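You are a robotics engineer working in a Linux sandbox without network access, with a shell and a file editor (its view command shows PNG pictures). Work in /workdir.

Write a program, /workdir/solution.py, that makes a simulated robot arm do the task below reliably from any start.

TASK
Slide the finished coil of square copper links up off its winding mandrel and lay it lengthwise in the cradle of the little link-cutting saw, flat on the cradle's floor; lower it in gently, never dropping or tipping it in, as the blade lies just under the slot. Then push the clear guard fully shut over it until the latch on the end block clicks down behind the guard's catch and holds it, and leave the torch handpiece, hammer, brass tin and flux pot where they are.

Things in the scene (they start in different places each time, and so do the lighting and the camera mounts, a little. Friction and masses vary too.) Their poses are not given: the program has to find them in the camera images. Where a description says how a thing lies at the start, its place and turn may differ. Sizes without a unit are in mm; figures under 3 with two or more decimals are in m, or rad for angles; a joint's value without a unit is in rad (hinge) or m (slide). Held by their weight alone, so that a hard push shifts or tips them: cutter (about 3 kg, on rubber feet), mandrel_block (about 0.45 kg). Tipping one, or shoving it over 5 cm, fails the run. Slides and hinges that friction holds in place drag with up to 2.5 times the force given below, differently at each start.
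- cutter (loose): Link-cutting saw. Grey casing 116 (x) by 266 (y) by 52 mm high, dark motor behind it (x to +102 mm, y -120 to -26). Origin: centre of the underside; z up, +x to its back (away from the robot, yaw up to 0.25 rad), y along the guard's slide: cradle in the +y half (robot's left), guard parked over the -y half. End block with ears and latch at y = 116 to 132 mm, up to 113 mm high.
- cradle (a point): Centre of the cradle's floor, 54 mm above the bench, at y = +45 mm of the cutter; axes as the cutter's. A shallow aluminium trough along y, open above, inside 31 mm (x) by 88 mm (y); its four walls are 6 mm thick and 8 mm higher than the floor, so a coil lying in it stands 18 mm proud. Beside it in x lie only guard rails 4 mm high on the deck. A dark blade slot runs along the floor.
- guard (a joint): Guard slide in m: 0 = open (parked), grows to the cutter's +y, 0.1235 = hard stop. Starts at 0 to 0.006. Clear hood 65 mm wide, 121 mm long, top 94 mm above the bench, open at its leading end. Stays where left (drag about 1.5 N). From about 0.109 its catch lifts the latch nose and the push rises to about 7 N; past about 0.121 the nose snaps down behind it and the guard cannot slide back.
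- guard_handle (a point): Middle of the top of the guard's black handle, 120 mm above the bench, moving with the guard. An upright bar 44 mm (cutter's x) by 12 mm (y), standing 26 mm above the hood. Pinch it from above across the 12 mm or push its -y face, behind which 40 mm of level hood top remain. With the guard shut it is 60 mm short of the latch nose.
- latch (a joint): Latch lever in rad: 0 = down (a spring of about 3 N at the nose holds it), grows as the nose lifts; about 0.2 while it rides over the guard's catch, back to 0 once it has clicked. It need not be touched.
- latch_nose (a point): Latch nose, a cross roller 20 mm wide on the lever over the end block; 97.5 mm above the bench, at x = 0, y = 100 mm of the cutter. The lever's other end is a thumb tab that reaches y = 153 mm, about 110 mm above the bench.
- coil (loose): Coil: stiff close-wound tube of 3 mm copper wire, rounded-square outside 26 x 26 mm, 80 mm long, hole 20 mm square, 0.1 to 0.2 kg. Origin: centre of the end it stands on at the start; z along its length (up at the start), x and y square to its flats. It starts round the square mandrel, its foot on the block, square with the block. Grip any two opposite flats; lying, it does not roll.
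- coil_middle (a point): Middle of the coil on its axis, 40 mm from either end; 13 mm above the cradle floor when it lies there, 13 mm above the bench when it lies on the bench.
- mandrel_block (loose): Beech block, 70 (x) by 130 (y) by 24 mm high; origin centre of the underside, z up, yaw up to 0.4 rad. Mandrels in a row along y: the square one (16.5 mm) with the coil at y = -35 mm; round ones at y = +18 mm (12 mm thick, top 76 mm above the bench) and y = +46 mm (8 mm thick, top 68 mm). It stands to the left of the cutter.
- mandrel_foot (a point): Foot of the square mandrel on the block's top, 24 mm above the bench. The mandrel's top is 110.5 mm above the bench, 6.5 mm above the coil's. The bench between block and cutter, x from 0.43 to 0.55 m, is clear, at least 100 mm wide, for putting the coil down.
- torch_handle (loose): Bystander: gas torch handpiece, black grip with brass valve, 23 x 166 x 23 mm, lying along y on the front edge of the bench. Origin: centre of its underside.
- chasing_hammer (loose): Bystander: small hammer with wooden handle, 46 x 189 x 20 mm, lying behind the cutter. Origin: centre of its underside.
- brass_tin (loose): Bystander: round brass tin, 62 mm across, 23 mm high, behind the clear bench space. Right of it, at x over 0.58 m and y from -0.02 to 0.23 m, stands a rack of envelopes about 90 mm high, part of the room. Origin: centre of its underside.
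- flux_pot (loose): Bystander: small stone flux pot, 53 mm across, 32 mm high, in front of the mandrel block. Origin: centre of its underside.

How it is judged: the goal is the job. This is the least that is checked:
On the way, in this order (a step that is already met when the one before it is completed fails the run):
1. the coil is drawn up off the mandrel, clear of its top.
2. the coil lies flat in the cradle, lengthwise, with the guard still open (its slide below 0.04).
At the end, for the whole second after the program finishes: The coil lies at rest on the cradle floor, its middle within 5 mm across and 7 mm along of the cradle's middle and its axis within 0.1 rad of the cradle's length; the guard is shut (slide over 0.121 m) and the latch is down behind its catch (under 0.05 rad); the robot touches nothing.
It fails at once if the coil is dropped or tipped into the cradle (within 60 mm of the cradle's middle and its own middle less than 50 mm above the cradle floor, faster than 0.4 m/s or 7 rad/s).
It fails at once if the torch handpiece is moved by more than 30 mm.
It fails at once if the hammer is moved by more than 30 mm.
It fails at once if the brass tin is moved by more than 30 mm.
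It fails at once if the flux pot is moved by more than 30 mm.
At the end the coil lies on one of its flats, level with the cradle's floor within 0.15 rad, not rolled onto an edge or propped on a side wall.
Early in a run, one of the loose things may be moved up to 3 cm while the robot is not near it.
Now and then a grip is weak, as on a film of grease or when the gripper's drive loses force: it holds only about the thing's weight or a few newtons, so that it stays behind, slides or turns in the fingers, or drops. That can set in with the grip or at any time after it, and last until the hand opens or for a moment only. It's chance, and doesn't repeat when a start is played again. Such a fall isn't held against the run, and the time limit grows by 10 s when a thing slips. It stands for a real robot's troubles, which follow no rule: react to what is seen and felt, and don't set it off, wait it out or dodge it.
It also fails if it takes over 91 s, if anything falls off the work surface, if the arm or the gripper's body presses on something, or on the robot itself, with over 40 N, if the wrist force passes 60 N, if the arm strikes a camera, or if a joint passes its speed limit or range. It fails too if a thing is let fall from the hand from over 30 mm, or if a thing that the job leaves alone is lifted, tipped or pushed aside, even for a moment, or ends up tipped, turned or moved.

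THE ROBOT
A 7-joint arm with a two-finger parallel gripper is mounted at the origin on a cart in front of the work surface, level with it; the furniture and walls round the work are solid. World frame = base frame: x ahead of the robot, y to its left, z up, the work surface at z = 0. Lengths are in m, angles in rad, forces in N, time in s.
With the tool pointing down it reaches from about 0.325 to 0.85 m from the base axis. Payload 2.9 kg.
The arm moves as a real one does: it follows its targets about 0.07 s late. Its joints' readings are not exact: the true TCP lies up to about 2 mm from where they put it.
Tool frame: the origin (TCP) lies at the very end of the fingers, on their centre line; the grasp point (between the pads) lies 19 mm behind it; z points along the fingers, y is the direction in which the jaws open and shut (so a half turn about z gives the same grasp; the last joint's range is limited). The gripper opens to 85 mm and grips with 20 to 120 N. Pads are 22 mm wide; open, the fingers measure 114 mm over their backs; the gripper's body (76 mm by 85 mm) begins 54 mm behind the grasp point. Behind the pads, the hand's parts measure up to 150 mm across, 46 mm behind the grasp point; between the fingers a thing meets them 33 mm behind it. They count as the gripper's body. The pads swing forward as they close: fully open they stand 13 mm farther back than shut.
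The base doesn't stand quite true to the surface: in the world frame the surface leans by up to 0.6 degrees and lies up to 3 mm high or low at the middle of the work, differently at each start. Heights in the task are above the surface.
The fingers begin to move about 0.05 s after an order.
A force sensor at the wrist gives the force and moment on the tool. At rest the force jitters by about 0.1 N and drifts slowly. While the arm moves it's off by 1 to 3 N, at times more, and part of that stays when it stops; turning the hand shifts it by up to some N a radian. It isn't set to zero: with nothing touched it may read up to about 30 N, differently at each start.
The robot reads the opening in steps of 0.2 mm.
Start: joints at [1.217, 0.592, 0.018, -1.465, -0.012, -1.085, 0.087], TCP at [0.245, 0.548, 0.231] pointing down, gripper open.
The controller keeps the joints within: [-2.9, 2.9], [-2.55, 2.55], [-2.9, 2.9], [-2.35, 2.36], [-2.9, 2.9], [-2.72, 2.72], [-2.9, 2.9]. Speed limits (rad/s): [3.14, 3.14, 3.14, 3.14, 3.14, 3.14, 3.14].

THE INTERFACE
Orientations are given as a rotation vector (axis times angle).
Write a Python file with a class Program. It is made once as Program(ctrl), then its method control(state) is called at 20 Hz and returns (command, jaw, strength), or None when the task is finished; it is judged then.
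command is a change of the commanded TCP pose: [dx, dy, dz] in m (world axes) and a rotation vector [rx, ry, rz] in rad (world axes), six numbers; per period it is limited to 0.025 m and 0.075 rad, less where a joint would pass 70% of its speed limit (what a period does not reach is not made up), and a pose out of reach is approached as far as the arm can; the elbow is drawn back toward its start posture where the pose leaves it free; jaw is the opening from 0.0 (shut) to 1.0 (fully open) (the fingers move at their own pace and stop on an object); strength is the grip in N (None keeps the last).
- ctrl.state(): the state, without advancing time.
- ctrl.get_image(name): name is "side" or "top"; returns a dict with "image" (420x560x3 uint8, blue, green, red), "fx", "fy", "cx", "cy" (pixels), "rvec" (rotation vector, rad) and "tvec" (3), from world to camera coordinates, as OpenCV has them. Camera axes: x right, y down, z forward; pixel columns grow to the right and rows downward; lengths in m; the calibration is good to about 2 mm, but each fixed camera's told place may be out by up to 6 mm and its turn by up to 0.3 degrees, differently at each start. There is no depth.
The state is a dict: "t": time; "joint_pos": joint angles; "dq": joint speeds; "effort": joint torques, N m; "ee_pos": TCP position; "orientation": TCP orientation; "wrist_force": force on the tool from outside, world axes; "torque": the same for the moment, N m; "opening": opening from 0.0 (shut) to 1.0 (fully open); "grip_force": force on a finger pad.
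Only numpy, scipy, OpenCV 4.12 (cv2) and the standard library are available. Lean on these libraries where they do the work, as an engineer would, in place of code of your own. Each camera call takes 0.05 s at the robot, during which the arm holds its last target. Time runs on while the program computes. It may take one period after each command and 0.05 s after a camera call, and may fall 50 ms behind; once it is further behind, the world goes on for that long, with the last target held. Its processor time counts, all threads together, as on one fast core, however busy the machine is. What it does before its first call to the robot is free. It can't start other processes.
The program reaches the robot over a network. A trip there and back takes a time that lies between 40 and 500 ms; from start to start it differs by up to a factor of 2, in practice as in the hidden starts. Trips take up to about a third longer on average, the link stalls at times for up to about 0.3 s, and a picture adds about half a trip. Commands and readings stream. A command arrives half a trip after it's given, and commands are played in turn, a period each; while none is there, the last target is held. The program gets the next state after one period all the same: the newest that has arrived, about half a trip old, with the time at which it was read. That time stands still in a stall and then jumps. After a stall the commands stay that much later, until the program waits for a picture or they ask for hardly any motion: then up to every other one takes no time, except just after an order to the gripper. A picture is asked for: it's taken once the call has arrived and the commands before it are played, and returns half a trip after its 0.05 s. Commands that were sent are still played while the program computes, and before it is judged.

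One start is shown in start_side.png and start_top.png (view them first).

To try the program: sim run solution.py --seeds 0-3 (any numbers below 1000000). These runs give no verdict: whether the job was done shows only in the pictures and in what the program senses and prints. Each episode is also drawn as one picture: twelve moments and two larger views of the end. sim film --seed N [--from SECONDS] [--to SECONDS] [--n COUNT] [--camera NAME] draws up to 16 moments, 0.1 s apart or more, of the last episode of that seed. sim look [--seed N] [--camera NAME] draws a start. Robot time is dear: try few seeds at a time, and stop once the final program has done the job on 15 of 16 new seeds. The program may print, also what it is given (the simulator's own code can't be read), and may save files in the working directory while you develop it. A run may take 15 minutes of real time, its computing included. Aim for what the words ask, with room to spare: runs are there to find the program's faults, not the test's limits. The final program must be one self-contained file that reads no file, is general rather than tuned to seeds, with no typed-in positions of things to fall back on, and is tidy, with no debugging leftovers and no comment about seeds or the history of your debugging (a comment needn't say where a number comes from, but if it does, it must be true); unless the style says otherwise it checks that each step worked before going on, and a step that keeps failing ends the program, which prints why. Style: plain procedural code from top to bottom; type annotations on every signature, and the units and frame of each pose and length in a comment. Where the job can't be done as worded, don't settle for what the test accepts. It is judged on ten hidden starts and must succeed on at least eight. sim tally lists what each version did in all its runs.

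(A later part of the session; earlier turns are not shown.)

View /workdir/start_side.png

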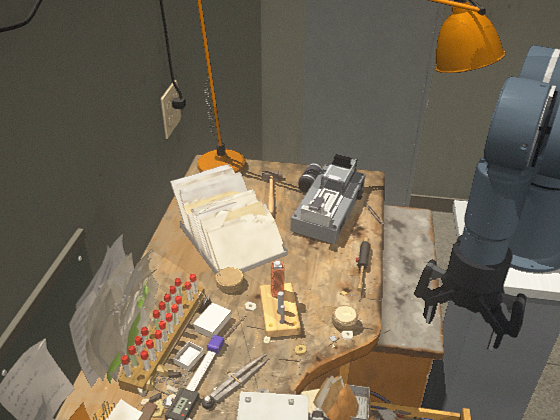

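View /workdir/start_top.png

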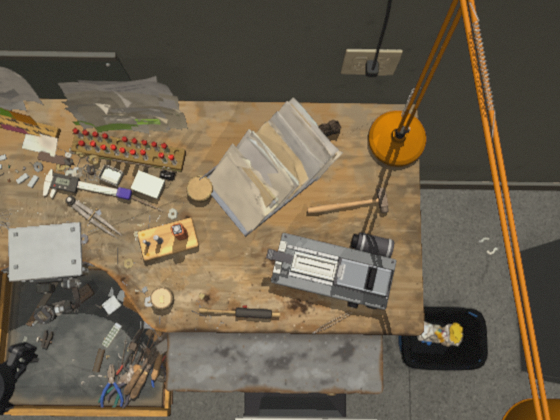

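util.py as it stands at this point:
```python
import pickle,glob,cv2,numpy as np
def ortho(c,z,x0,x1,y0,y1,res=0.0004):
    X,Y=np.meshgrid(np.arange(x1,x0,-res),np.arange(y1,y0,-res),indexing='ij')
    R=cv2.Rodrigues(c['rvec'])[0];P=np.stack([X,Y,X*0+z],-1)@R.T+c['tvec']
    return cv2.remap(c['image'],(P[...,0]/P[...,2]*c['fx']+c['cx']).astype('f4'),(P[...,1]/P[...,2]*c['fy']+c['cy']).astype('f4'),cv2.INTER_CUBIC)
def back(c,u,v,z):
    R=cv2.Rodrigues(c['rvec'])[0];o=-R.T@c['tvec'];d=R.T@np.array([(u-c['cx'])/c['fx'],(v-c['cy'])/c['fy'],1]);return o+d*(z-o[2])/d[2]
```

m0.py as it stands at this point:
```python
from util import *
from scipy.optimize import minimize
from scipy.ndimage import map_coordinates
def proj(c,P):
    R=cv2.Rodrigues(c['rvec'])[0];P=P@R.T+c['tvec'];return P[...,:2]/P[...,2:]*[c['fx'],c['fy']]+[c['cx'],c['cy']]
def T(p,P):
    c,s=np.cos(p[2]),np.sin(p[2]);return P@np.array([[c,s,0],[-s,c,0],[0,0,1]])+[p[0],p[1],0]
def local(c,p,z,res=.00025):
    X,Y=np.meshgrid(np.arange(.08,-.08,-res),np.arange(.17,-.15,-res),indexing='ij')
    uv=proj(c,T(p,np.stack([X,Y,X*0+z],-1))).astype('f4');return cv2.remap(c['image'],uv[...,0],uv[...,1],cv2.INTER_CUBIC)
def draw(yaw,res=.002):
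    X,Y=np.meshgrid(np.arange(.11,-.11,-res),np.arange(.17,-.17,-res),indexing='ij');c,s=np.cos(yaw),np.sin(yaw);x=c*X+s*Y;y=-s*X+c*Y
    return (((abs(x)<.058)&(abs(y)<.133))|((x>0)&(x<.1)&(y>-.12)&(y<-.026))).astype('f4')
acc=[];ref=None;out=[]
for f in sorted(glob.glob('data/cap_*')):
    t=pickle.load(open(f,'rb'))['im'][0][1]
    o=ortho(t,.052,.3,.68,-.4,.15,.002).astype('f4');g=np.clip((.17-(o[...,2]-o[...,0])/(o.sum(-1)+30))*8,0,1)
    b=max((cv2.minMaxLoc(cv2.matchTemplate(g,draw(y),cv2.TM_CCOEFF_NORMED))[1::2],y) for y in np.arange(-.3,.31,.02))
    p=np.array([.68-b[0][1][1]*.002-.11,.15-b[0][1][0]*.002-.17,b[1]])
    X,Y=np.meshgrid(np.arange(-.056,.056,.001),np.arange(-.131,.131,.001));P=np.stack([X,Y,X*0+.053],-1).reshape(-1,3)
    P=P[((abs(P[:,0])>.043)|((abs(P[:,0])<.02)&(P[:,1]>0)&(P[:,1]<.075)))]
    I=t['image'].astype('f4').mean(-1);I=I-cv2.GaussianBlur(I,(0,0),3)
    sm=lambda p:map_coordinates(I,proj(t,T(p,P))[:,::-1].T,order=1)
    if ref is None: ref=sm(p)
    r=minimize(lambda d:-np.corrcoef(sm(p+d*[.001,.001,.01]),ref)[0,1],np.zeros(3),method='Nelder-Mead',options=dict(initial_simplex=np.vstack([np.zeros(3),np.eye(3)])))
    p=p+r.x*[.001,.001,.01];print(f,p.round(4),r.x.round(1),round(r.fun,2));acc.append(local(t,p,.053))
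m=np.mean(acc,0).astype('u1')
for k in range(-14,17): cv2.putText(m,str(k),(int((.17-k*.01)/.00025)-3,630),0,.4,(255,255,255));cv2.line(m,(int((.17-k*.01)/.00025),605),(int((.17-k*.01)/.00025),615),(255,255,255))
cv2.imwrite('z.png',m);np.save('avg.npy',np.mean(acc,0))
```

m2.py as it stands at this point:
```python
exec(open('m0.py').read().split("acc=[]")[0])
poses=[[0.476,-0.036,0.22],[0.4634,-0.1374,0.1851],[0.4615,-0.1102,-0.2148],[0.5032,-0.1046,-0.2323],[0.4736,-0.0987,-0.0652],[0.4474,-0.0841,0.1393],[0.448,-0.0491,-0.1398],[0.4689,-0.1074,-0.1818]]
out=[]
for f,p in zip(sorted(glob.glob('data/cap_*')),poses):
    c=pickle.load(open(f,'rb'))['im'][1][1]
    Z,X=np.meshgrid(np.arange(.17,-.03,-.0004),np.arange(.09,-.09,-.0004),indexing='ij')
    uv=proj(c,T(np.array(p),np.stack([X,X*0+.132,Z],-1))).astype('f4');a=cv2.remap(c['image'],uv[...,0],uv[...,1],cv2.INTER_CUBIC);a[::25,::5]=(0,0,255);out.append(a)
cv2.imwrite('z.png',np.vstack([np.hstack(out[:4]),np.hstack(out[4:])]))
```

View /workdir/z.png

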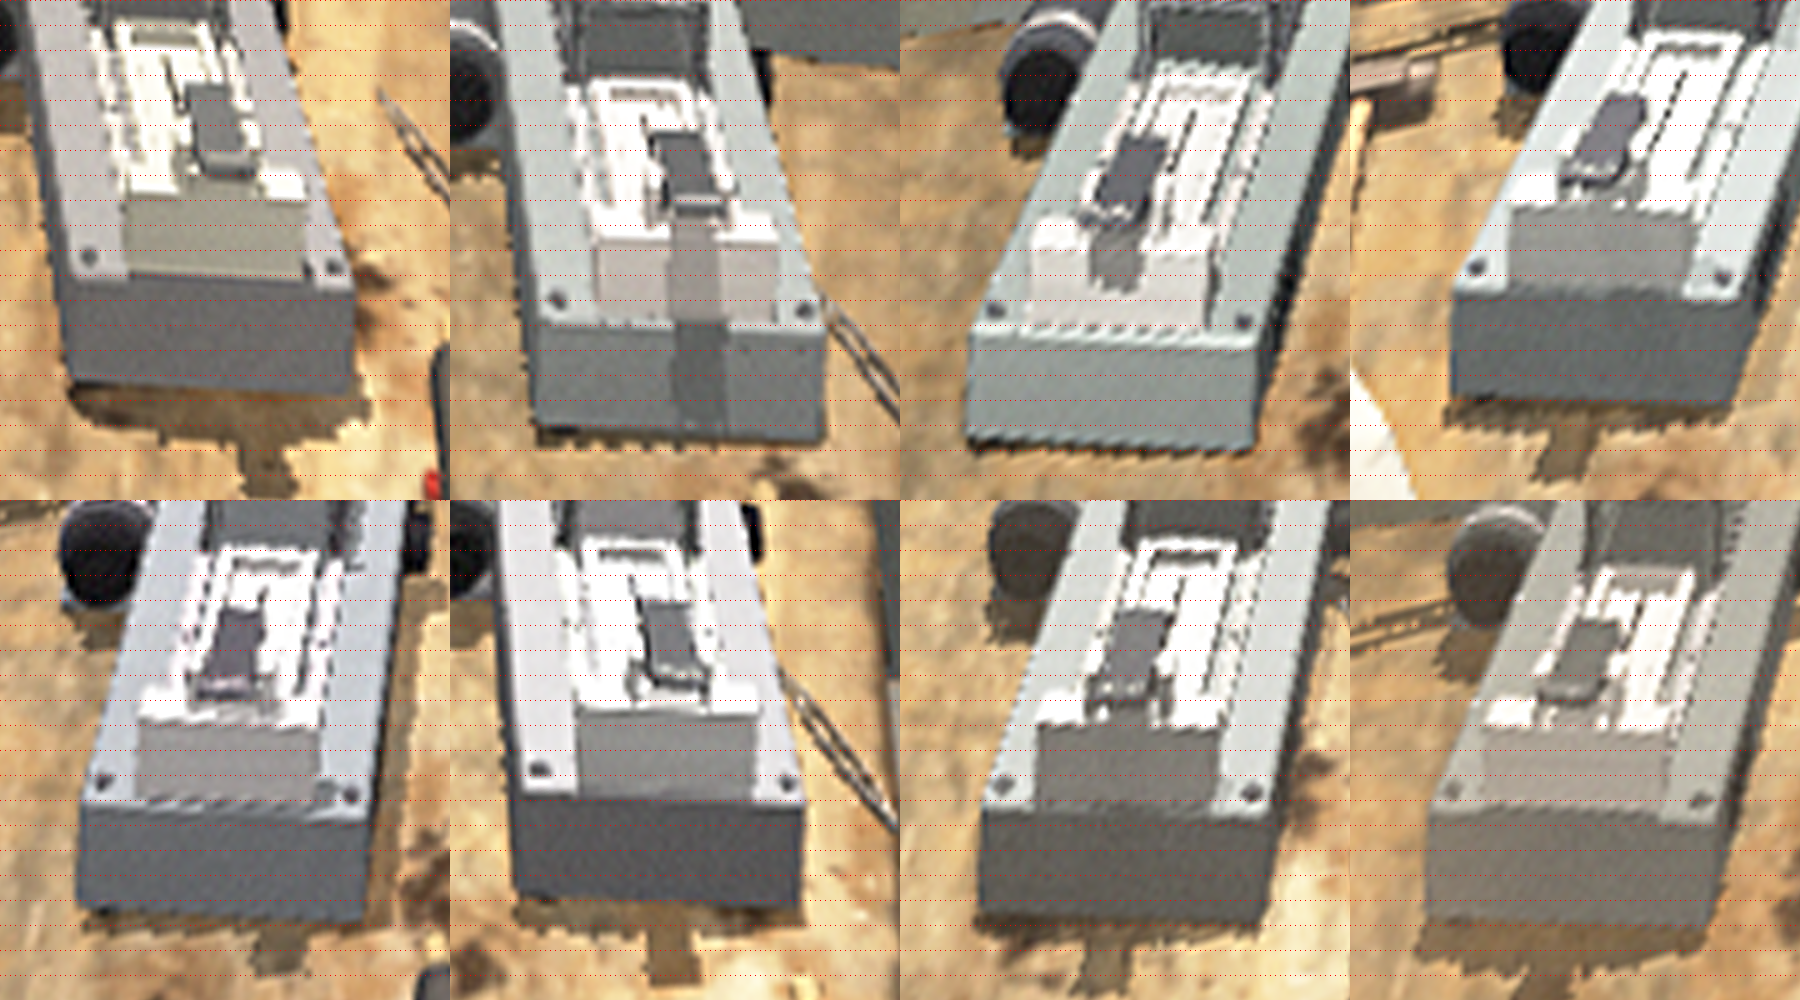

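```bash
cd /workdir; cat > solution.py <<'E'
"""Take the coil off its mandrel, lay it in the saw's cradle and latch the guard.

The coil is gripped with the fingers at 55 degrees to its axis, so that one grip
serves both to draw it off upright and to lay it down clear of guard and latch.

Units: m, rad, N and s, unless a comment says mm or px. A pose is a 4x4 matrix
in the world (robot base) frame, unless a comment names another frame. The tool,
cutter and block frames are those of the task; the coil frame has its origin in
the middle of the coil, z along it and x, y square to its flats.
"""
from collections.abc import Callable, Generator
from dataclasses import dataclass, field
from itertools import product
from typing import Any

import cv2
import numpy as np
from scipy.ndimage import map_coordinates
from scipy.optimize import least_squares, minimize
from scipy.spatial.transform import Rotation

cv2.setNumThreads(1)

Array = np.ndarray
Steps = Generator[Array, None, Any]  # yields one TCP pose change per period

MM = 0.001  # m
PERIOD = 0.05  # s
UP = np.array([0.0, 0.0, 1.0])  # world

# Arm: joint values in rad; LINKS holds the offset that follows each joint, in m in that joint's frame.
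START_JOINTS = np.array([1.217, 0.592, 0.018, -1.465, -0.012, -1.085, 0.087])
JOINT_LIMITS = np.array([2.9, 2.55, 2.9, 2.35, 2.9, 2.72, 2.9])
JOINT_AXES = np.array([[0, 0, 1], [0, 1, 0], [0, 0, 1], [0, -1, 0], [0, 0, 1], [0, -1, 0], [0, 0, 1]], float)
LINKS = np.array([[0, 0, 0.3712], [0, 0.1266, 0.4755], [0, 0, 0], [0, -0.0993, 0.3736], [0, 0, 0],
                  [0, -0.074, 0.3591], [0, 0, 0]])
FULL_GAP = 0.085  # m between the pads when fully open

COIL_WIDTH, COIL_LENGTH = 0.026, 0.080  # m
GRIP_ANGLE = np.radians(55)  # between the fingers and the coil's axis
GRIP_FORCE = 70.0  # N
CLEAR_GAP = 0.046  # m between the pads when going round the coil
TIP_HEIGHT = 0.0115  # m from the lying coil's underside to the pads' lowest corner
CRADLE_SEAT = np.array([0, 45, 67]) * MM  # cutter frame: middle of the coil in the cradle
MANDREL_FOOT = np.array([0, -35, 24]) * MM  # block frame
MANDREL_LENGTH = 0.0865  # m
HANDLE_OPEN_Y, GUARD_STOP = -0.0835, 0.1235  # m along the cutter's y: handle at slide 0; slide at the stop
TRAVEL_HEIGHT = 0.175  # m, world z of the TCP at which a held coil clears everything
SEARCH_AREA = (0.30, 0.72, -0.36, 0.44)  # m, world: x from, x to, y from, y to

# Solids as (x from, x to, y from, y to, z from, z to), in mm in the frame of their owner.
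CUTTER_SOLIDS = [(-58, 58, -133, 133, 0, 56), (58, 102, -120, -26, 0, 65), (-33, 33, -130, 0, 50, 94),
                 (-17, 17, -28, -6, 90, 101), (-22, 22, -90, -71, 90, 120), (-36, 36, 116, 132, 50, 86),
                 (-18, 18, 95, 153, 86, 113)]
BLOCK_SOLIDS = [(-35, 35, -65, 65, 0, 24), (-8, 8, -43, -27, 0, 110.5), (-6, 6, 12, 24, 0, 76),
                (-4, 4, 42, 50, 0, 68)]
RACK_SOLID = (580, 850, -20, 230, 0, 90)  # world


class Failure(Exception):
    """The job cannot go on."""


class Retry(Exception):
    """This try at the coil went wrong; the hand is empty and the coil must be found again."""


# ---------------------------------------------------------------- geometry

def turn(rotvec: Array) -> Array:
    """Rotation matrix of a rotation vector in rad."""
    return cv2.Rodrigues(np.asarray(rotvec, float))[0]


def rotvec_of(rotation: Array) -> Array:
    return Rotation.from_matrix(rotation).as_rotvec()


def pose(position: Array, rotation: Array) -> Array:
    result = np.eye(4)
    result[:3, :3], result[:3, 3] = rotation, position
    return result


def upright(place: Array) -> Array:
    """Pose of (x, y, z, yaw), world."""
    return pose(place[:3], turn(place[3] * UP))


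def yaw_of(frame: Array) -> float:
    return float(np.arctan2(frame[1, 0], frame[0, 0]))


def shifted(frame: Array, offset: Array) -> Array:
    """The pose moved by an offset in m, world axes."""
    return pose(frame[:3, 3] + offset, frame[:3, :3])


def at_height(frame: Array, z: float) -> Array:
    """The pose moved up or down to world height z in m."""
    return shifted(frame, (z - frame[2, 3]) * UP)


def from_frame(frame: Array, points: Array) -> Array:
    return points @ frame[:3, :3].T + frame[:3, 3]


def into_frame(frame: Array, points: Array) -> Array:
    return (points - frame[:3, 3]) @ frame[:3, :3]


def pose_change(start: Array, end: Array) -> Array:
    """Shift in m and rotation vector in rad from one pose to another, world axes."""
    return np.r_[end[:3, 3] - start[:3, 3], rotvec_of(end[:3, :3] @ start[:3, :3].T)]


def corners(solid: tuple) -> Array:
    """Corners in m of a solid given in mm, in the same frame."""
    return np.array(list(product(solid[0:2], solid[2:4], solid[4:6]))) * MM


def hand_pose(values: Array) -> Array:
    """TCP pose of (x, y, z, lean about x, lean about y, spin), world; zero lean points down."""
    down = np.diag([1.0, -1.0, -1.0])
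    return pose(values[:3], turn([values[3], values[4], 0]) @ turn(values[5] * UP) @ down)


def hand_values(tcp: Array) -> Array:
    """Inverse of hand_pose, with the spin wound so that the last joint stays within its range."""
    axis = np.cross(-UP, tcp[:3, 2])
    lean = axis / np.sinc(np.arccos(np.clip(-tcp[2, 2], -1, 1)) / np.pi)
    middle = np.arctan2(tcp[1, 3], tcp[0, 3])
    spin = (yaw_of(turn(-lean) @ tcp[:3, :3]) - middle + np.pi) % (2 * np.pi) - np.pi + middle
    return np.r_[tcp[:3, 3], lean[:2], spin]


def arm_frames(joints: Array) -> tuple[Array, Array, Array]:
    """TCP pose, and a point in m on each joint's axis and that axis's direction, world."""
    position, rotation, points, axes = np.zeros(3), np.eye(3), [], []
    for angle, axis, link in zip(joints, JOINT_AXES, LINKS):
        points.append(position)
        axes.append(rotation @ axis)
        rotation = rotation @ turn(angle * axis)
        position = position + rotation @ link
    return pose(position, rotation @ np.diag([-1.0, -1.0, 1.0])), np.array(points), np.array(axes)


def hand_solids(gap: float) -> list[tuple]:
    """Fingers, their links and the body, in mm in the tool frame, for a gap in m."""
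    half = gap / 2 / MM
    return [(-11, 11, half, half + 14, -42, 0), (-11, 11, -half - 14, -half, -42, 0),
            (-15, 15, -half - 30, half + 30, -60, -42), (-20, 20, -72, 72, -105, -56),
            (-38, 38, -43, 43, -150, -73), (-48, 48, -48, 48, -280, -150)]


# ---------------------------------------------------------------- pictures

@dataclass
class View:
    camera: Array  # world-to-camera transform
    focal: Array  # px
    centre: Array  # px, with the hand-eye correction
    layers: Array  # brightness and greyness, scaled so that a clear edge is about 1
    redness: Array  # about 0 on wood and on grey, 0.1 to 0.3 on copper
    hidden: Array  # 1 where the robot may be in the way


BRIGHT, GREY = 0, 1


def make_view(shot: dict, correction: Array) -> View:
    """Prepare a camera picture; the correction in px moves its principal point."""
    image = shot["image"].astype(np.float32)
    blue, green, red = cv2.split(image)
    brightness = np.log(blue + green + red + 60) / 0.35
    greyness = (blue - red) / (blue + green + red + 30) / 0.12
    layers = np.array([cv2.GaussianBlur(layer, (0, 0), 0.7) for layer in (brightness, greyness)])
    redness = (red - green - 0.8 * (green - blue)) / (red + 20)
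    return View(pose(np.ravel(shot["tvec"]), turn(shot["rvec"])), np.array([shot["fx"], shot["fy"]]),
                np.array([shot["cx"], shot["cy"]]) + correction, layers, redness, np.zeros_like(redness))


def project(view: View, points: Array) -> Array:
    """Pixels (column, row) of world points in m."""
    seen = from_frame(view.camera, points)
    return seen[..., :2] / seen[..., 2:] * view.focal + view.centre


def sample(image: Array, pixels: Array) -> Array:
    return map_coordinates(image, [pixels[..., 1], pixels[..., 0]], order=1, mode="nearest")


def paint_solids(view: View, mask: Array, frame: Array, solids: list[tuple]) -> None:
    """Set the mask to 1 over solids given in mm in the frame."""
    for solid in solids:
        outline = cv2.convexHull(np.int32(16 * project(view, from_frame(frame, corners(solid)))))
        cv2.fillConvexPoly(mask, outline, 1.0, shift=4)


def hide_robot(view: View, joints: Array, gap: float) -> None:
    """Mark the pixels that the hand, wrist and forearm may cover; the gap is in m."""
    tcp, points, _ = arm_frames(joints)
    paint_solids(view, view.hidden, tcp, hand_solids(gap))
    wrist = from_frame(tcp, np.array([0, 0, -LINKS[5, 2]]))
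    for start, end in ((wrist, points[5]), (points[5], points[3]), (points[3], points[1])):
        for point in np.linspace(start, end, 8):
            radius = 0.09 * view.focal[0] / from_frame(view.camera, point)[2]  # px, of a 0.09 m ball
            cv2.circle(view.hidden, np.int32(project(view, point)).tolist(), int(radius), 1.0, -1)


def plan_view(view: View, image: Array, z: float, step: float) -> tuple[Array, Array]:
    """The image over the search area at height z, and its grid of world points; step in m."""
    x, y = np.meshgrid(np.arange(*SEARCH_AREA[:2], step), np.arange(*SEARCH_AREA[2:], step), indexing="ij")
    points = np.dstack([x, y, np.full_like(x, z)])
    return cv2.remap(image, np.float32(project(view, points)), None, cv2.INTER_LINEAR), points


# ---------------------------------------------------------------- finding things by their edges
# A mark is a row (high point, low point, layer): the layer's value is higher at the first point
# than at the second. The points are in m in the frame of the thing.

def edge(start: tuple, end: tuple, count: int, high: tuple, low: tuple, layer: int = BRIGHT) -> Array:
    """Marks along a line, the two points of each set off from it by high and low; all in mm."""
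    line = np.linspace(start, end, count)
    return np.c_[(line + high) * MM, (line + low) * MM, np.full(count, layer)]


def mirrored(*parts: Array) -> Array:
    """The marks together with their mirror images in x."""
    marks = np.vstack(parts)
    return np.vstack([marks, marks * [-1, 1, 1, -1, 1, 1, 1]])


def screw(x: float, y: float) -> Array:
    """Marks of a dark screw head on the cutter's deck, at x, y in mm in the cutter frame."""
    return np.vstack([edge((x, y, 52), (x, y, 52), 2, (5 * dx, 5 * dy, 0), (dx, dy, 0))
                      for dx, dy in ((1, 0), (-1, 0), (0, 1), (0, -1))])


CUTTER_FROM_TOP = mirrored(
    edge((0, 12, 54), (0, 78, 54), 14, (3.5, 0, 0), (0, 0, 0)),  # blade slot
    edge((21.5, 4, 62), (21.5, 92, 62), 8, (-2, 0, 0), (2, 0, 0)),  # cradle rim
    edge((57.5, -20, 52), (57.5, 128, 52), 14, (-2, 0, 0), (2, 0, 0)),  # deck
    edge((40, 132.5, 52), (54, 132.5, 52), 4, (0, -2, 0), (0, 2, 0)),
    edge((59, -20, 40), (59, 128, 40), 12, (-6, 0, 0), (6, 0, 0), GREY),  # casing against the bench
    edge((25, 135, 40), (54, 135, 40), 4, (0, -6, 0), (0, 6, 0), GREY),
    edge((22, 116, 86), (33, 116, 86), 4, (0, 2, 0), (0, -2, 0)),  # end block
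    edge((36, 119, 86), (36, 129, 86), 3, (-2, 0, 0), (2, 0, 0)),
    screw(50, 124), screw(50, -124))
CUTTER_FROM_SIDE = mirrored(
    edge((39, 133, 52), (55, 133, 52), 5, (0, -3.5, 0), (0, 0, -2.5)),  # deck over the end face
    edge((4, 133, 6), (54, 133, 6), 8, (0, 0, 3), (0, 0, -3), GREY),  # end face against the bench
    edge((58, 133, 12), (58, 133, 48), 6, (-2.5, 0, 0), (2.5, 0, 0), GREY),
    edge((22, 132, 86), (34, 132, 86), 4, (0, -3.5, 0), (0, 0, -2.5)),  # end block
    screw(50, 124))
BLOCK_FROM_TOP = mirrored(
    edge((35, -60, 24), (35, 60, 24), 24, (-2, 0, 0), (2, 0, 0)),
    edge((3, 65, 24), (31, 65, 24), 6, (0, -2, 0), (0, 2, 0)),
    edge((3, -65, 24), (31, -65, 24), 6, (0, 2, 0), (0, -2, 0)))


def pad_marks(gap: float, side: float) -> Array:
    """Marks of the pads' light flanks on the tool's +x or -x side (1 or -1); the gap is in m."""
    half = gap / 2 / MM
    tip = np.sqrt(57 ** 2 - (half - 6) ** 2) - 56.7  # mm, tool z: the pads swing back as they open
    x, y, root = 11 * side, half + 4.3, tip - 37.5
    marks = np.vstack([edge((x, y, root + 4), (x, y, tip - 10), 6, (0, 0, 0), (0, 5.5, 0)),
                       edge((x, y, root + 4), (x, y, tip - 10), 6, (0, 0, 0), (0, -4.5, 0)),
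                       edge((x, y - 1, root), (x, y + 1, root), 6, (0, 0, 2.2), (0, 0, -2.2))])
    return np.vstack([marks, marks * [1, -1, 1, 1, -1, 1, 1]])


def mark_score(view: View, marks: Array, frame: Array, shifts: Array, masked: bool = True) -> Array:
    """Mean contrast (-1 to 1) of the marks of a thing at a pose, for each picture shift in px."""
    pixels = project(view, from_frame(frame, marks[:, :6].reshape(-1, 2, 3))) + shifts[:, None, None]
    layer = np.broadcast_to(marks[:, 6, None], pixels.shape[:-1])
    values = map_coordinates(view.layers, [layer, pixels[..., 1], pixels[..., 0]], order=1, mode="nearest")
    contrast = np.tanh(0.7 * (values[..., 0] - values[..., 1]))
    if masked:
        contrast *= 1 - sample(view.hidden, pixels[..., 0, :])
    return contrast.mean(axis=1)


def shift_grid(reach: int) -> Array:
    """All whole picture shifts up to reach px each way."""
    return np.array(list(product(range(-reach, reach + 1), repeat=2)), float)


def climb(score: Callable[[Array], float], start: Array, steps: Array) -> tuple[Array, float]:
    """The local maximum of a score and its value; steps gives each unknown's scale."""
    simplex = np.vstack([np.zeros(len(start)), np.eye(len(start))])
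    best = minimize(lambda d: -score(start + d * steps), simplex[0], method="Nelder-Mead",
                    options={"initial_simplex": simplex, "xatol": 0.05, "fatol": 1e-3})
    return start + best.x * steps, -float(best.fun)


def match_shift(view: View, marks: Array, frame: Array, reach: int, masked: bool = True) -> tuple[Array, float]:
    """Picture shift in px at which the marks fit best, and their score."""
    shifts = shift_grid(reach)
    start = shifts[mark_score(view, marks, frame, shifts, masked).argmax()]
    return climb(lambda shift: mark_score(view, marks, frame, shift[None], masked)[0], start, np.full(2, 0.5))


def slide_to_pixel(view: View, point: Array, pixel: Array, directions: Array) -> Array:
    """Move a world point in m along two world directions until it is seen at the pixel."""
    for _ in range(2):
        seen = project(view, point)
        slopes = (project(view, point + MM * directions) - seen) / MM
        point = point + np.linalg.solve(slopes.T, pixel - seen) @ directions
    return point


def match_on_bench(top: View, marks: Array, guess: Array, reach: int, yaws: Array) -> tuple[Array, float]:
    """Pose and score of an upright thing within reach px of a guessed pose, trying the yaws."""
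    origin, shifts = guess[:3, 3], shift_grid(reach)
    scores = np.array([mark_score(top, marks, upright(np.r_[origin, yaw]), shifts) for yaw in yaws])
    i, j = np.unravel_index(scores.argmax(), scores.shape)
    x, y, z = slide_to_pixel(top, origin, project(top, origin) + shifts[j], np.eye(3)[:2])
    best, score = climb(lambda p: mark_score(top, marks, upright(np.insert(p, 2, z)), np.zeros((1, 2)))[0],
                        np.array([x, y, yaws[i]]), np.array([MM, MM, 0.01]))
    return upright(np.insert(best, 2, z)), score


def spot_cutter(top: View) -> Array:
    """Rough cutter pose, from the grey patch that it makes on the wooden bench."""
    step = 0.003  # m
    grey, points = plan_view(top, np.clip(top.layers[GREY] + 1.4, 0, 1), 0.052, step)
    x, y = np.meshgrid(np.arange(-30, 31) * step, np.arange(-55, 56) * step, indexing="ij")
    matches = []
    for yaw in np.arange(-0.4, 0.41, 0.05):
        u, v = np.cos(yaw) * x + np.sin(yaw) * y, np.cos(yaw) * y - np.sin(yaw) * x  # m, cutter frame
        shape = sum((u > s[0] * MM) & (u < s[1] * MM) & (v > s[2] * MM) & (v < s[3] * MM) for s in CUTTER_SOLIDS[:2])
        _, score, _, (j, i) = cv2.minMaxLoc(cv2.matchTemplate(grey, np.float32(shape), cv2.TM_CCOEFF_NORMED))
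        matches.append((score, *points[i + 30, j + 55, :2], 0.0, yaw))
    return upright(np.array(max(matches)[1:]))


def fit_cutter(views: list[View], guess: Array) -> Array:
    """Cutter pose near a guess: place and yaw from the top view, height from the side view."""
    top, side = views
    yaw = yaw_of(guess)
    cutter, score = match_on_bench(top, CUTTER_FROM_TOP, guess, 4, yaw + np.arange(-0.04, 0.05, 0.02))
    if score < CUTTER_SURE:
        cutter, score = match_on_bench(top, CUTTER_FROM_TOP, guess, 17, yaw + np.arange(-0.2, 0.21, 0.04))
    shift, side_score = match_shift(side, CUTTER_FROM_SIDE, cutter, 7)
    if score < 0.1 or side_score < 0.15:
        raise Failure("the cutter is not to be seen")
    end = from_frame(cutter, np.array([0, 0.13, 0.05]))  # m, world: its end that faces the side camera
    sight = end - np.linalg.inv(top.camera)[:3, 3]
    true_end = slide_to_pixel(side, end, project(side, end) + shift, np.array([sight, [1, 0, 0]]))
    return shifted(cutter, sight * (true_end[2] - end[2]) / sight[2])


CUTTER_SURE = 0.25


def fit_block(top: View, coil: Array) -> Array:
    """Block pose, given the pose of the coil that stands on its mandrel."""
    foot = coil[:3, 3] - COIL_LENGTH / 2 * UP
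    guesses = [upright(np.r_[foot - turn(yaw * UP) @ MANDREL_FOOT, yaw]) for yaw in np.arange(-0.7, 0.71, 0.025)]
    guess = max(guesses, key=lambda g: mark_score(top, BLOCK_FROM_TOP, g, shift_grid(2)).max())
    block, score = match_on_bench(top, BLOCK_FROM_TOP, guess, 2, np.array([yaw_of(guess)]))
    if score < 0.1:
        raise Failure("the mandrel block is not to be seen")
    return block


# ---------------------------------------------------------------- finding the coil by its colour

# m, coil frame: corners of a prism with bevelled edges that stands for the coil.
COIL_CORNERS = np.array([(sx * x, sy * y, z) for x, y in ((13, 10.5), (10.5, 13))
                         for sx, sy, z in product((-1, 1), (-1, 1), (-40, 40))]) * MM


def coil_cover(view: View, coil: Array, pixels: Array) -> Array:
    """How far (0 to 1) the coil at a pose covers each pixel."""
    outline = project(view, from_frame(coil, COIL_CORNERS))
    outline = outline[cv2.convexHull(np.float32(outline), returnPoints=False)[:, 0]]
    sides = np.roll(outline, -1, axis=0) - outline
    inward = sides[:, ::-1] * [-1, 1] / np.linalg.norm(sides, axis=1, keepdims=True)
    depth = (inward @ pixels.T - (inward * outline).sum(axis=1, keepdims=True)).min(axis=0)  # px
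    return 0.5 + 0.5 * np.tanh(depth)


def copper_patch(view: View, middle: Array, hidden: Array) -> tuple[Array, Array, Array]:
    """Pixels round a world point in m, how coppery each is (0 to 1), and how much each counts."""
    pixels = np.int32(project(view, middle)) + np.int32(shift_grid(28))
    columns, rows = np.clip(pixels, 0, np.array(hidden.shape[::-1]) - 1).T
    redness = view.redness[rows, columns]
    level = max(np.sort(redness)[-50], 0.1)
    copper = np.clip((redness / level - 0.2) / 0.5, 0, 1)
    return pixels, copper, np.maximum(copper > 0.5, 1 - hidden[rows, columns])


def fit_coil(views: list[View], guess: Array, axes: Array,
             covers: list[tuple[Array, list]] = ()) -> tuple[Array, float]:
    """Coil pose near a guess, and the overlap (0 to 1) of its outline with the copper in the worse view.

    The coil may turn about the given world axes only. Covers are (pose, solids) that may hide part
    of it. The side view may shift sideways, so that it settles only height and pitch.
    """
    patches = []
    for view in views:
        hidden = view.hidden.copy()
        for frame, solids in covers:
            paint_solids(view, hidden, frame, solids)
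        patches.append(copper_patch(view, guess[:3, 3], hidden))

    def coil_at(p: Array) -> Array:  # p: shift in mm, side view shift in px, turns in units of 0.03 rad
        return pose(guess[:3, 3] + p[:3] * MM, turn(0.03 * p[4:] @ axes) @ guess[:3, :3])

    def outlines(p: Array) -> list[Array]:
        coil = coil_at(p)
        return [coil_cover(view, coil, patch[0] - [shift, 0]) for view, patch, shift in zip(views, patches, (0, p[3]))]

    def misfit(p: Array) -> Array:
        errors = [(cover - copper) * weight for cover, (_, copper, weight) in zip(outlines(p), patches)]
        return np.concatenate([*errors, 0.03 * p[:3], 0.3 * p[3:4], 0.05 * p[4:]])

    best = least_squares(misfit, np.zeros(4 + len(axes)), method="lm", x_scale=1.0, ftol=1e-3, max_nfev=200).x
    overlaps = [(np.minimum(cover, copper) * weight).sum() / ((np.maximum(cover, copper) * weight).sum() + 10)
                for cover, (_, copper, weight) in zip(outlines(best), patches)]
    return coil_at(best), float(min(overlaps))


def spot_copper(views: list[View]) -> Array:
    """World point in m over the bench at which both views show a large patch of copper."""
    patches = [cv2.GaussianBlur(np.clip(view.redness - 0.04, 0, 0.12), (0, 0), 4) for view in views]
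    spots = []
    for z in np.arange(0.01, 0.15, 0.01):
        (top, points), (side, _) = (plan_view(view, patch, z, 0.004) for view, patch in zip(views, patches))
        spots.append(((top * side).max(), *points.reshape(-1, 3)[(top * side).argmax()]))
    return np.array(max(spots)[1:])


def find_on_mandrel(views: list[View]) -> tuple[Array, Array]:
    """Poses of the coil, standing on its mandrel, and of the block."""
    coil, _ = fit_coil(views, pose(spot_copper(views), np.eye(3)), UP[None])
    block = fit_block(views[0], at_height(coil, MANDREL_FOOT[2] + COIL_LENGTH / 2))
    mandrels = [(-10, 10, -45, -25, 104, 111), *BLOCK_SOLIDS[2:]]  # mm, block frame: their parts in sight
    for _ in range(2):
        coil, overlap = fit_coil(views, pose(coil[:3, 3], block[:3, :3]), np.zeros((0, 3)), [(block, mandrels)])
        block = fit_block(views[0], coil)
    if overlap < 0.3:
        raise Failure("no coil is to be seen on the mandrel")
    return coil, block


def find_anywhere(views: list[View], block: Array, cutter: Array) -> Array:
    """Pose of the coil wherever it has come to rest."""
    middle = spot_copper(views)
    covers = [(cutter, CUTTER_SOLIDS[5:])]
    if np.linalg.norm((middle - from_frame(block, MANDREL_FOOT))[:2]) < 0.04 and middle[2] > 0.05:
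        standing, overlap = fit_coil(views, pose(middle, block[:3, :3]), UP[None])
        if overlap > 0.5:
            return find_on_mandrel(views)[0]
    flat = turn([0, np.pi / 2, 0])
    fits = [fit_coil(views, pose(middle, turn(yaw * UP) @ rest), UP[None], covers)
            for rest, yaw in [(np.eye(3), 0), (np.eye(3), 0.8), (flat, 0), (flat, 0.8), (flat, 1.6), (flat, 2.4)]]
    coil, overlap = max(fits, key=lambda fit: fit[1])
    propped, propped_overlap = fit_coil(views, coil, np.array([UP, coil[:3, 1]]), covers)
    if max(overlap, propped_overlap) < 0.3:
        raise Failure("the coil is nowhere to be seen")
    return propped if propped_overlap > overlap + 0.05 else coil


# ---------------------------------------------------------------- planning

def clearance(tcp: Array, gap: float, block: Array, cutter: Array) -> float:
    """Least distance in m from the hand at a pose to the bench, block, cutter and rack."""
    points = from_frame(tcp, np.vstack([
        np.array(list(product(np.linspace(s[0], s[1], 3), np.linspace(s[2], s[3], 9), np.linspace(s[4], s[5], 7))))
        for s in hand_solids(gap)]) * MM)
    distances = [points[:, 2].min() - block[2, 3]]
    for frame, solids in ((block, BLOCK_SOLIDS), (cutter, CUTTER_SOLIDS), (np.eye(4), [RACK_SOLID])):
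        local = into_frame(frame, points)
        for solid in np.array(solids) * MM:
            outside = np.maximum(solid[0::2] - local, local - solid[1::2])
            distances.append((np.linalg.norm(np.maximum(outside, 0), axis=1) + np.minimum(outside.max(axis=1), 0)).min())
    return float(min(distances))


def joint_room(joints: Array, route: list[Array]) -> float:
    """Least room in rad to a joint limit along a route of TCP poses, by a model of the controller."""
    room = np.inf
    for goal in route:
        path = np.linspace(hand_values(arm_frames(joints)[0]), hand_values(goal), 12)
        for values in [*path[1:], path[-1]]:
            tcp, points, axes = arm_frames(joints)
            jacobian = np.c_[np.cross(axes, tcp[:3, 3] - points), axes].T
            inverse = jacobian.T @ np.linalg.inv(jacobian @ jacobian.T + 1e-3 * np.eye(6))
            elbow = 0.1 * (np.eye(7) - inverse @ jacobian) @ (START_JOINTS - joints)
            joints = joints + inverse @ pose_change(tcp, hand_pose(values)) + elbow
            room = min(room, (JOINT_LIMITS - np.abs(joints)).min())
        if np.linalg.norm(pose_change(arm_frames(joints)[0], goal)[:3]) > 0.01:
            return -1.0
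    return float(room)


def is_standing(coil: Array) -> bool:
    return bool(abs(coil[2, 2]) > 0.8)


def approach_to(grasp: Array, coil: Array) -> Array:
    """TCP pose from which the open hand goes straight to a grasp."""
    back = -grasp[:3, 2] * [1, 1, 0] * (0.06 if is_standing(coil) else 0.0)  # m, world
    return shifted(grasp, back + 0.07 * UP)


def grasps(coil: Array, angle: float) -> list[Array]:
    """Downward TCP poses with the pads on two flats and the fingers at an angle in rad to the coil's axis."""
    poses = []
    for end, quarter, flip in product((1, -1), range(4), (1, -1)):
        along = end * coil[:3, 2]
        inward = turn(quarter * np.pi / 2 * along) @ coil[:3, 0]
        fingers, jaws = np.cos(angle) * along + np.sin(angle) * inward, flip * np.cross(along, inward)
        # m: this far along and short of the axis, the pads bear on the coil's middle and clear the cradle's walls
        ahead, short = 0.0105 * np.cos(angle), TIP_HEIGHT + 0.011 * np.cos(angle) - COIL_WIDTH / 2
        if fingers[2] < -0.5 and abs(jaws[2]) < 0.5:
            poses.append(pose(coil[:3, 3] + ahead * along - short * inward,
                              np.c_[np.cross(jaws, fingers), jaws, fingers]))
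    return poses


# ---------------------------------------------------------------- the robot

@dataclass
class Robot:
    ctrl: Any
    state: dict = field(default_factory=dict)
    target: Array = field(default_factory=lambda: arm_frames(START_JOINTS)[0])  # commanded TCP pose
    gap: float = FULL_GAP  # m, commanded
    holding: bool = False
    corrections: Array = field(default_factory=lambda: np.zeros((2, 2)))  # px, top and side camera


def tcp_of(robot: Robot) -> Array:
    """Measured TCP pose."""
    return pose(robot.state["ee_pos"], turn(robot.state["orientation"]))


def gap_of(robot: Robot) -> float:
    """Measured gap between the pads in m."""
    return float(robot.state["opening"] * FULL_GAP)


def step_to(robot: Robot, goal: Array) -> Steps:
    """One period's move to a TCP pose close by; notices a coil that has left the fingers."""
    change, robot.target = pose_change(robot.target, goal), goal
    yield change
    if robot.holding and gap_of(robot) < COIL_WIDTH - 0.004:
        raise Retry("the coil slipped out of the fingers")


def wait(robot: Robot, seconds: float) -> Steps:
    end = robot.state["t"] + seconds
    while robot.state["t"] < end:
        yield from step_to(robot, robot.target)


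def glide(robot: Robot, goal: Array, speed: float = 0.3) -> Steps:
    """Send a smooth straight move to a TCP pose; the top speed is in m/s."""
    start, end = hand_values(robot.target), hand_values(goal)
    seconds = max(1.5 * np.linalg.norm((end - start)[:3]) / speed, 1.5 * np.linalg.norm((end - start)[3:]) / 1.3,
                  np.sqrt(6 * np.linalg.norm((end - start)[:3]) / 0.8), 0.2)
    for u in np.linspace(0, 1, int(seconds / PERIOD) + 2)[1:]:
        yield from step_to(robot, hand_pose(start + (end - start) * u * u * (3 - 2 * u)))


def move(robot: Robot, goal: Array, speed: float = 0.3) -> Steps:
    """Move to a TCP pose and come to rest there; the top speed is in m/s."""
    for _ in range(3):
        yield from glide(robot, goal, speed)
        start = robot.state["t"]
        while robot.state["t"] < start + 2.0:
            yield from step_to(robot, robot.target)
            error = pose_change(tcp_of(robot), goal)
            miss = max(np.linalg.norm(error[:3]), 0.15 * np.linalg.norm(error[3:]))  # m
            resting = np.abs(robot.state["dq"]).max() < 0.06
            if resting and miss < (0.0015 if robot.state["t"] < start + 0.7 else 0.003):
                return
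            if resting and robot.state["t"] > start + 1.1:
                break
        robot.target = tcp_of(robot)  # the controller has dropped part of the move
    raise Failure("the arm does not get to where it is sent")


def set_gap(robot: Robot, gap: float) -> Steps:
    """Send the fingers to a gap in m and wait until they are there or have stopped on something."""
    robot.gap, robot.holding, start = gap, False, robot.state["t"]
    while abs(gap_of(robot) - gap) > 0.002 and robot.state["t"] < start + 1.5:
        before = gap_of(robot)
        yield from wait(robot, 0.12)
        if gap == 0 and robot.state["grip_force"] > 5 and abs(gap_of(robot) - before) < 0.0003:
            break


def press(robot: Robot, direction: Array, distance: float, force: float, speed: float) -> Steps:
    """Creep up to a distance in m along a world direction; returns whether a force in N stopped it.

    The target never runs far ahead of the last reading, so a late reading cannot build up force.
    """
    yield from wait(robot, 0.15)
    origin, baseline = robot.target, robot.state["wrist_force"].copy()
    lead = 0.002 + 0.25 * speed  # m
    travel, deadline = 0.0, robot.state["t"] + distance / speed + 3.0
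    while robot.state["t"] < deadline:
        reached = (robot.state["ee_pos"] - origin[:3, 3]) @ direction
        if (baseline - robot.state["wrist_force"]) @ direction > force:
            yield from step_to(robot, shifted(origin, reached * direction))
            return True
        if reached > distance - 0.001:
            break
        travel = max(travel, min(travel + speed * PERIOD, reached + lead, distance))
        yield from step_to(robot, shifted(origin, travel * direction))
    return False


def look(robot: Robot, align: bool = False) -> list[View]:
    """Top and side view. With align, correct each camera so that it sees the pads where the arm has them."""
    views = []
    for name, correction in zip(("top", "side"), robot.corrections):
        view = make_view(robot.ctrl.get_image(name), correction)
        robot.state = robot.ctrl.state()
        hide_robot(view, robot.state["joint_pos"], gap_of(robot))
        tcp = tcp_of(robot)
        sight = into_frame(tcp, np.linalg.inv(view.camera)[:3, 3])  # m, tool frame: the camera's place
        if align and abs(sight[0]) > 0.4 * np.linalg.norm(sight):
            shift, score = match_shift(view, pad_marks(gap_of(robot), np.sign(sight[0])), tcp, 8, masked=False)
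            if score > 0.45:
                correction += shift
                view.centre += shift
                view.hidden[:] = 0
                hide_robot(view, robot.state["joint_pos"], gap_of(robot))
        views.append(view)
    return views


# ---------------------------------------------------------------- the job

@dataclass
class Scene:
    """Latest known poses."""
    coil: Array
    block: Array
    cutter: Array


def on_mandrel(scene: Scene) -> bool:
    offset = scene.coil[:3, 3] - from_frame(scene.block, MANDREL_FOOT)  # m, world
    return is_standing(scene.coil) and bool(np.linalg.norm(offset[:2]) < 0.02)


def in_cradle(scene: Scene) -> bool:
    across, along, up = into_frame(scene.cutter, scene.coil[:3, 3]) - CRADLE_SEAT  # m, cutter frame
    skew = np.linalg.norm(np.cross(scene.coil[:3, 2], scene.cutter[:3, 1]))  # rad
    return bool(abs(across) < 0.0035 and abs(along) < 0.006 and abs(up) < 0.004 and skew < 0.08)


def clear_spot(scene: Scene, z: float) -> Array:
    """World point in m at height z over the free strip of bench between block and cutter."""
    latch_tab = from_frame(scene.cutter, np.array([0, 0.153, 0]))
    block_end = from_frame(scene.block, np.array([0, -0.065, 0]))
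    return np.array([0.485, (latch_tab[1] + block_end[1]) / 2, z])


def choose_grasp(robot: Robot, scene: Scene) -> Array:
    """TCP pose for gripping the coil, with room round the hand and within the arm's reach."""
    angles = np.radians([35] if is_standing(scene.coil) else [72, 90])
    for room_needed, angle in product((0.006, 0.002), (GRIP_ANGLE, *angles)):
        options = []
        for grasp in grasps(scene.coil, angle):
            room = clearance(grasp, CLEAR_GAP, scene.block, scene.cutter)
            if room > room_needed:
                values = hand_values(grasp)
                options.append((-grasp[:3, 2] @ [1, 0.5, 0] + 0.1 * abs(values[5] - 0.5), grasp))
        for _, grasp in sorted(options, key=lambda option: option[0]):
            route = [approach_to(grasp, scene.coil), grasp, shifted(grasp, 0.1 * UP)]
            if joint_room(robot.state["joint_pos"], route) > 0.1:
                return grasp
    raise Failure("the hand cannot get at the coil where it is")


def go_over(robot: Robot, goal: Array) -> Steps:
    """Move to a TCP pose by way of the travel height."""
    if robot.target[2, 3] < TRAVEL_HEIGHT - 0.02:
        yield from glide(robot, at_height(robot.target, TRAVEL_HEIGHT))
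    if goal[2, 3] < TRAVEL_HEIGHT - 0.02 and np.linalg.norm((goal - robot.target)[:2, 3]) > 0.01:
        yield from glide(robot, at_height(goal, TRAVEL_HEIGHT))
    yield from move(robot, goal)


def survey(robot: Robot, scene: Scene) -> Steps:
    """Take the empty hand out of the cameras' way and find the coil and the cutter again."""
    yield from go_over(robot, hand_pose(np.array([0.30, 0.44, 0.22, 0, 0, 0.5])))
    views = look(robot)
    scene.cutter = fit_cutter(views, scene.cutter)
    scene.coil = find_anywhere(views, scene.block, scene.cutter)


def grip_coil(robot: Robot, scene: Scene) -> Steps:
    robot.gap = CLEAR_GAP
    for _ in range(3):
        grasp = choose_grasp(robot, scene)
        yield from go_over(robot, approach_to(grasp, scene.coil))
        if not on_mandrel(scene):
            break
        before = scene.coil
        scene.coil, scene.block = find_on_mandrel(look(robot, align=True))
        grasp = min(grasps(scene.coil, np.arccos(abs(grasp[:3, 2] @ before[:3, 2]))),
                    key=lambda option: np.linalg.norm(pose_change(grasp, option)[3:]))
        if np.linalg.norm(pose_change(before, scene.coil)[:2]) < 0.015:
            break
    else:
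        raise Failure("the coil does not stay in one place")
    yield from glide(robot, approach_to(grasp, scene.coil))
    if is_standing(scene.coil):
        yield from move(robot, grasp, 0.12)
    else:
        yield from move(robot, shifted(grasp, 0.025 * UP), 0.12)
        if (yield from press(robot, -UP, 0.026, 7.0, 0.02)):
            raise Retry("the fingers met something on the way to the coil")
    yield from set_gap(robot, 0.0)
    if abs(gap_of(robot) - COIL_WIDTH) > 0.004:
        raise Retry("the fingers did not close on the coil's flats")
    robot.holding = True
    return np.linalg.inv(tcp_of(robot)) @ scene.coil


def see_held(robot: Robot, views: list[View], held: Array) -> Array:
    """Pose of the coil in the tool frame, given where it last was in that frame."""
    tcp = tcp_of(robot)
    guess = tcp @ held
    axes = np.array([tcp[:3, 1]])
    fits = [fit_coil(views, guess, axes)]
    if fits[0][1] < 0.6:
        fits += [fit_coil(views, pose(guess[:3, 3] - 0.015 * UP, turn(angle * axes[0]) @ guess[:3, :3]), axes)
                 for angle in (0, 0.8, 1.6, 2.4)]
    coil, overlap = max(fits, key=lambda fit: fit[1])
    if overlap < 0.25:
        raise Retry("the coil is not to be seen in the fingers")
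    return np.linalg.inv(tcp) @ coil


def lift_coil(robot: Robot, scene: Scene, held: Array) -> Steps:
    """Lift the gripped coil, off the mandrel if it is on it; returns its pose in the tool frame."""
    if not on_mandrel(scene):
        yield from glide(robot, at_height(robot.target, TRAVEL_HEIGHT - 0.03))
        return held
    grasp = robot.target
    yield from move(robot, shifted(grasp, (MANDREL_LENGTH + 0.018) * UP), 0.1)
    held = see_held(robot, look(robot, align=True), held)
    rise = (tcp_of(robot) @ held)[2, 3] - scene.coil[2, 3]  # m
    if rise < MANDREL_LENGTH + 0.006:
        yield from move(robot, shifted(robot.target, (MANDREL_LENGTH + 0.018 - rise) * UP), 0.05)
        held = see_held(robot, look(robot, align=True), held)
        if (tcp_of(robot) @ held)[2, 3] - scene.coil[2, 3] < MANDREL_LENGTH + 0.004:
            raise Retry("the coil does not come off the mandrel")
    return held


def laying_pose(held: Array, middle: Array, along: Array) -> Array:
    """TCP pose that has the held coil level, its middle at a world point in m and the fingers leaning along."""
    axis = held[:3, 2] * np.sign(held[2, 2])  # tool frame, away from the hand
    down = np.cross(axis, [0, 1, 0])
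    down *= np.sign(down[2]) / np.linalg.norm(down)
    rotation = np.c_[along, -UP, np.cross(along, -UP)] @ np.c_[axis, down, np.cross(axis, down)].T
    return pose(middle - rotation @ held[:3, 3], rotation)


def fits_cradle(scene: Scene, held: Array) -> bool:
    """Whether the coil, at this pose in the tool frame, can be laid in with the hand clear of the cutter."""
    seat = from_frame(scene.cutter, CRADLE_SEAT)
    tcp = laying_pose(held, seat, scene.cutter[:3, 1])
    tips = from_frame(tcp, np.array([[0.011, 0, 0], [-0.011, 0, 0]]))[:, 2].min() - seat[2] + COIL_WIDTH / 2  # m
    lean = np.arccos(-tcp[2, 2])
    return bool(0.009 < tips < 0.02 and np.radians(24) < lean < np.radians(44)
                and clearance(tcp, CLEAR_GAP, scene.block, scene.cutter) > 0.003)


def set_down(robot: Robot, goal: Array, margin: float) -> Steps:
    """Lower the coil until it touches, expected within a margin in m of a TCP pose, and let go."""
    yield from move(robot, shifted(goal, margin * UP), 0.06)
    if not (yield from press(robot, -UP, 2 * margin, 4.0, 0.007)):
        return False
    yield from wait(robot, 0.2)
    yield from set_gap(robot, CLEAR_GAP)
    return True


def put_on_bench(robot: Robot, scene: Scene, held: Array) -> Steps:
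    """Put a badly held coil down on the free strip of bench, lying or else standing."""
    bench = (scene.block[2, 3] + scene.cutter[2, 3]) / 2  # m, world z
    options = []
    for heading in (0.5 * np.pi, 0.25 * np.pi, 0.75 * np.pi, 0, -0.25 * np.pi, np.pi, -0.5 * np.pi):
        along = turn(heading * UP)[:, 0]
        lying = laying_pose(held, clear_spot(scene, bench + COIL_WIDTH / 2), along)
        rotation = turn(np.cross(along, -UP) * np.pi / 2) @ lying[:3, :3]
        standing = pose(clear_spot(scene, bench + COIL_LENGTH / 2) - rotation @ held[:3, 3], rotation)
        options += [(0, lying), (1, standing)]
    for _, goal in sorted(options, key=lambda option: option[0]):
        above = at_height(goal, TRAVEL_HEIGHT - 0.04)
        if (goal[2, 2] < -0.62 and clearance(goal, CLEAR_GAP, scene.block, scene.cutter) > 0.002
                and joint_room(robot.state["joint_pos"], [above, goal]) > 0.05):
            yield from glide(robot, pose(np.r_[above[:2, 3], robot.target[2, 3]], above[:3, :3]))
            if not (yield from set_down(robot, goal, 0.012)):
                yield from set_gap(robot, CLEAR_GAP)
            return
    raise Failure("the coil sits badly in the fingers and cannot be put down")


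def lay_in_cradle(robot: Robot, scene: Scene, held: Array) -> Steps:
    """Carry the coil, at a pose in the tool frame, to the cradle and lay it in."""
    staging = laying_pose(held, clear_spot(scene, robot.target[2, 3]), scene.cutter[:3, 1])
    yield from move(robot, staging)
    held = see_held(robot, look(robot, align=True), held)
    for height in (0.085, 0.025):  # m above the seat
        if not fits_cradle(scene, held):
            break
        seat = from_frame(scene.cutter, CRADLE_SEAT)
        goal = laying_pose(held, seat + height * UP, scene.cutter[:3, 1])
        if robot.target[2, 3] < goal[2, 3] - 0.01:
            yield from glide(robot, at_height(robot.target, goal[2, 3]))
        yield from glide(robot, at_height(goal, robot.target[2, 3]))
        yield from move(robot, goal, 0.12)
        views = look(robot, align=True)
        scene.cutter = fit_cutter(views, scene.cutter)
        held = see_held(robot, views, held)
    if fits_cradle(scene, held):
        goal = laying_pose(held, from_frame(scene.cutter, CRADLE_SEAT), scene.cutter[:3, 1])
        yield from glide(robot, at_height(goal, robot.target[2, 3]))
        if (yield from set_down(robot, goal, 0.006)):
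            yield from move(robot, shifted(robot.target, 0.085 * UP - 0.02 * scene.cutter[:3, 1]), 0.2)
            views = look(robot)
            scene.cutter = fit_cutter(views, scene.cutter)
            scene.coil, overlap = fit_coil(views, goal @ held, np.array([UP, scene.cutter[:3, 0]]),
                                           [(scene.cutter, CUTTER_SOLIDS[5:])])
            if overlap < 0.3 or not in_cradle(scene):
                raise Retry("the coil does not lie right in the cradle")
            return
    yield from glide(robot, at_height(robot.target, TRAVEL_HEIGHT))
    yield from put_on_bench(robot, scene, held)
    raise Retry("the coil sat badly in the fingers and was put down")


def shut_guard(robot: Robot, cutter: Array) -> Steps:
    """Straddle the handle, push the guard to its stop, and tug it back to prove that the latch holds."""
    along, gap = cutter[:3, 1], 0.034  # world; m
    play = (gap - 0.012) / 2  # m from either pad to the handle when it is midway

    def hand_at(slide: float, z: float) -> Array:  # m: guard slide, and height in the cutter frame
        return hand_pose(np.r_[from_frame(cutter, np.array([0, HANDLE_OPEN_Y + slide, z])), 0, 0, yaw_of(cutter)])

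    def hand_slide() -> float:  # m
        return float(into_frame(cutter, robot.state["ee_pos"])[1] - HANDLE_OPEN_Y)

    robot.gap = gap
    yield from glide(robot, hand_at(0.003, 0.155))
    yield from move(robot, hand_at(0.003, 0.128), 0.12)
    if (yield from press(robot, -UP, 0.024, 7.0, 0.03)):
        raise Failure("the fingers do not go round the guard's handle")
    yield from move(robot, hand_at(0.1 + play, 0.104), 0.08)
    for _ in range(3):
        stopped = yield from press(robot, along, GUARD_STOP + play + 0.006 - hand_slide(), 14.0, 0.01)
        print('stop', stopped, hand_slide() - play)
        yield from move(robot, hand_at(GUARD_STOP - play + 0.005, 0.104), 0.06)
        held = yield from press(robot, -along, 0.014, 7.0, 0.01)
        print('tug', held, hand_slide() + play)
        yield from move(robot, hand_at(0.115 + play, 0.104), 0.06)
        if held:
            stopped = yield from press(robot, along, GUARD_STOP + play + 0.006 - hand_slide(), 10.0, 0.01)
            print('stop', stopped, hand_slide() - play)
            yield from glide(robot, hand_at(GUARD_STOP, 0.104))
            yield from move(robot, hand_at(GUARD_STOP, 0.17))
            return
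    raise Failure("the latch does not hold the guard")


def job(robot: Robot) -> Steps:
    views = look(robot)
    scene = Scene(*find_on_mandrel(views), fit_cutter(views, spot_cutter(views[0])))
    for _ in range(5):
        try:
            held = yield from grip_coil(robot, scene)
            held = yield from lift_coil(robot, scene, held)
            yield from lay_in_cradle(robot, scene, held)
            break
        except Retry as trouble:
            print(f"{robot.state['t']:.1f} s: {trouble}")
        yield from set_gap(robot, CLEAR_GAP)
        yield from survey(robot, scene)
        if in_cradle(scene):
            break
    else:
        raise Failure("the coil could not be laid in the cradle")
    yield from shut_guard(robot, scene.cutter)
    print(f"{robot.state['t']:.1f} s: the coil is in the cradle and the guard is latched")


class Program:
    def __init__(self, ctrl: Any) -> None:
        self.robot = Robot(ctrl)
        self.steps = job(self.robot)

    def control(self, state: dict) -> tuple[Array, float, float] | None:
        self.robot.state = state
        try:
            return next(self.steps), self.robot.gap / FULL_GAP, GRIP_FORCE
        except Failure as failure:
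            print(f"stopped: {failure}")
        except StopIteration:
            pass
        return None
E
cat > off1.py <<'E'
from util import *
import solution as S,time
np.set_printoptions(precision=1,suppress=True,linewidth=200)
def wrap(n):
    f=getattr(S,n)
    def g(*a,**k):
        r=f(*a,**k);L.append('%s %.2f'%(n[:7],r[1]));return r
    setattr(S,n,g)
for n in('match_on_bench','match_shift','fit_coil'):wrap(n)
for f in sorted(glob.glob('data/cap_*')):
    d=pickle.load(open(f,'rb'));L=[];t0=time.process_time()
    v=[S.make_view(d['im'][i][1],np.zeros(2)) for i in(0,1)]
    coil,block=S.find_on_mandrel(v);t1=time.process_time();cut=S.fit_cutter(v,S.spot_cutter(v[0]));t2=time.process_time()
    rb=S.Robot(None,d['st']);sc=S.Scene(coil,block,cut);g=S.choose_grasp(rb,sc);t3=time.process_time()
    print(f[-9:-4],coil[:3,3]*1e3,(coil[:3,3]-S.from_frame(block,S.MANDREL_FOOT))*1e3,'%.2f'%S.yaw_of(block),cut[:3,3]*1e3,'%.3f'%S.yaw_of(cut),g[:3,2],'%.2f %.3f'%(S.hand_values(g)[5],S.clearance(g,.046,block,cut)),'t %.2f %.2f %.2f'%(t1-t0,t2-t1,t3-t2),'\n     ',*L, S.fits_cradle(sc,np.linalg.inv(g)@coil))
E
OMP_NUM_THREADS=1 python3 off1.py
```

```text
Traceback (most recent call last):
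  File "/workdir/off1.py", line 13, in <module>
    coil,block=S.find_on_mandrel(v);t1=time.process_time();cut=S.fit_cutter(v,S.spot_cutter(v[0]));t2=time.process_time()
               ~~~~~~~~~~~~~~~~~^^^
  File "/workdir/solution.py", line 439, in find_on_mandrel
    block = fit_block(views[0], at_height(coil, MANDREL_FOOT[2] + COIL_LENGTH / 2))
  File "/workdir/solution.py", line 364, in fit_block
    raise Failure("the mandrel block is not to be seen")
solution.Failure: the mandrel block is not to be seen
```

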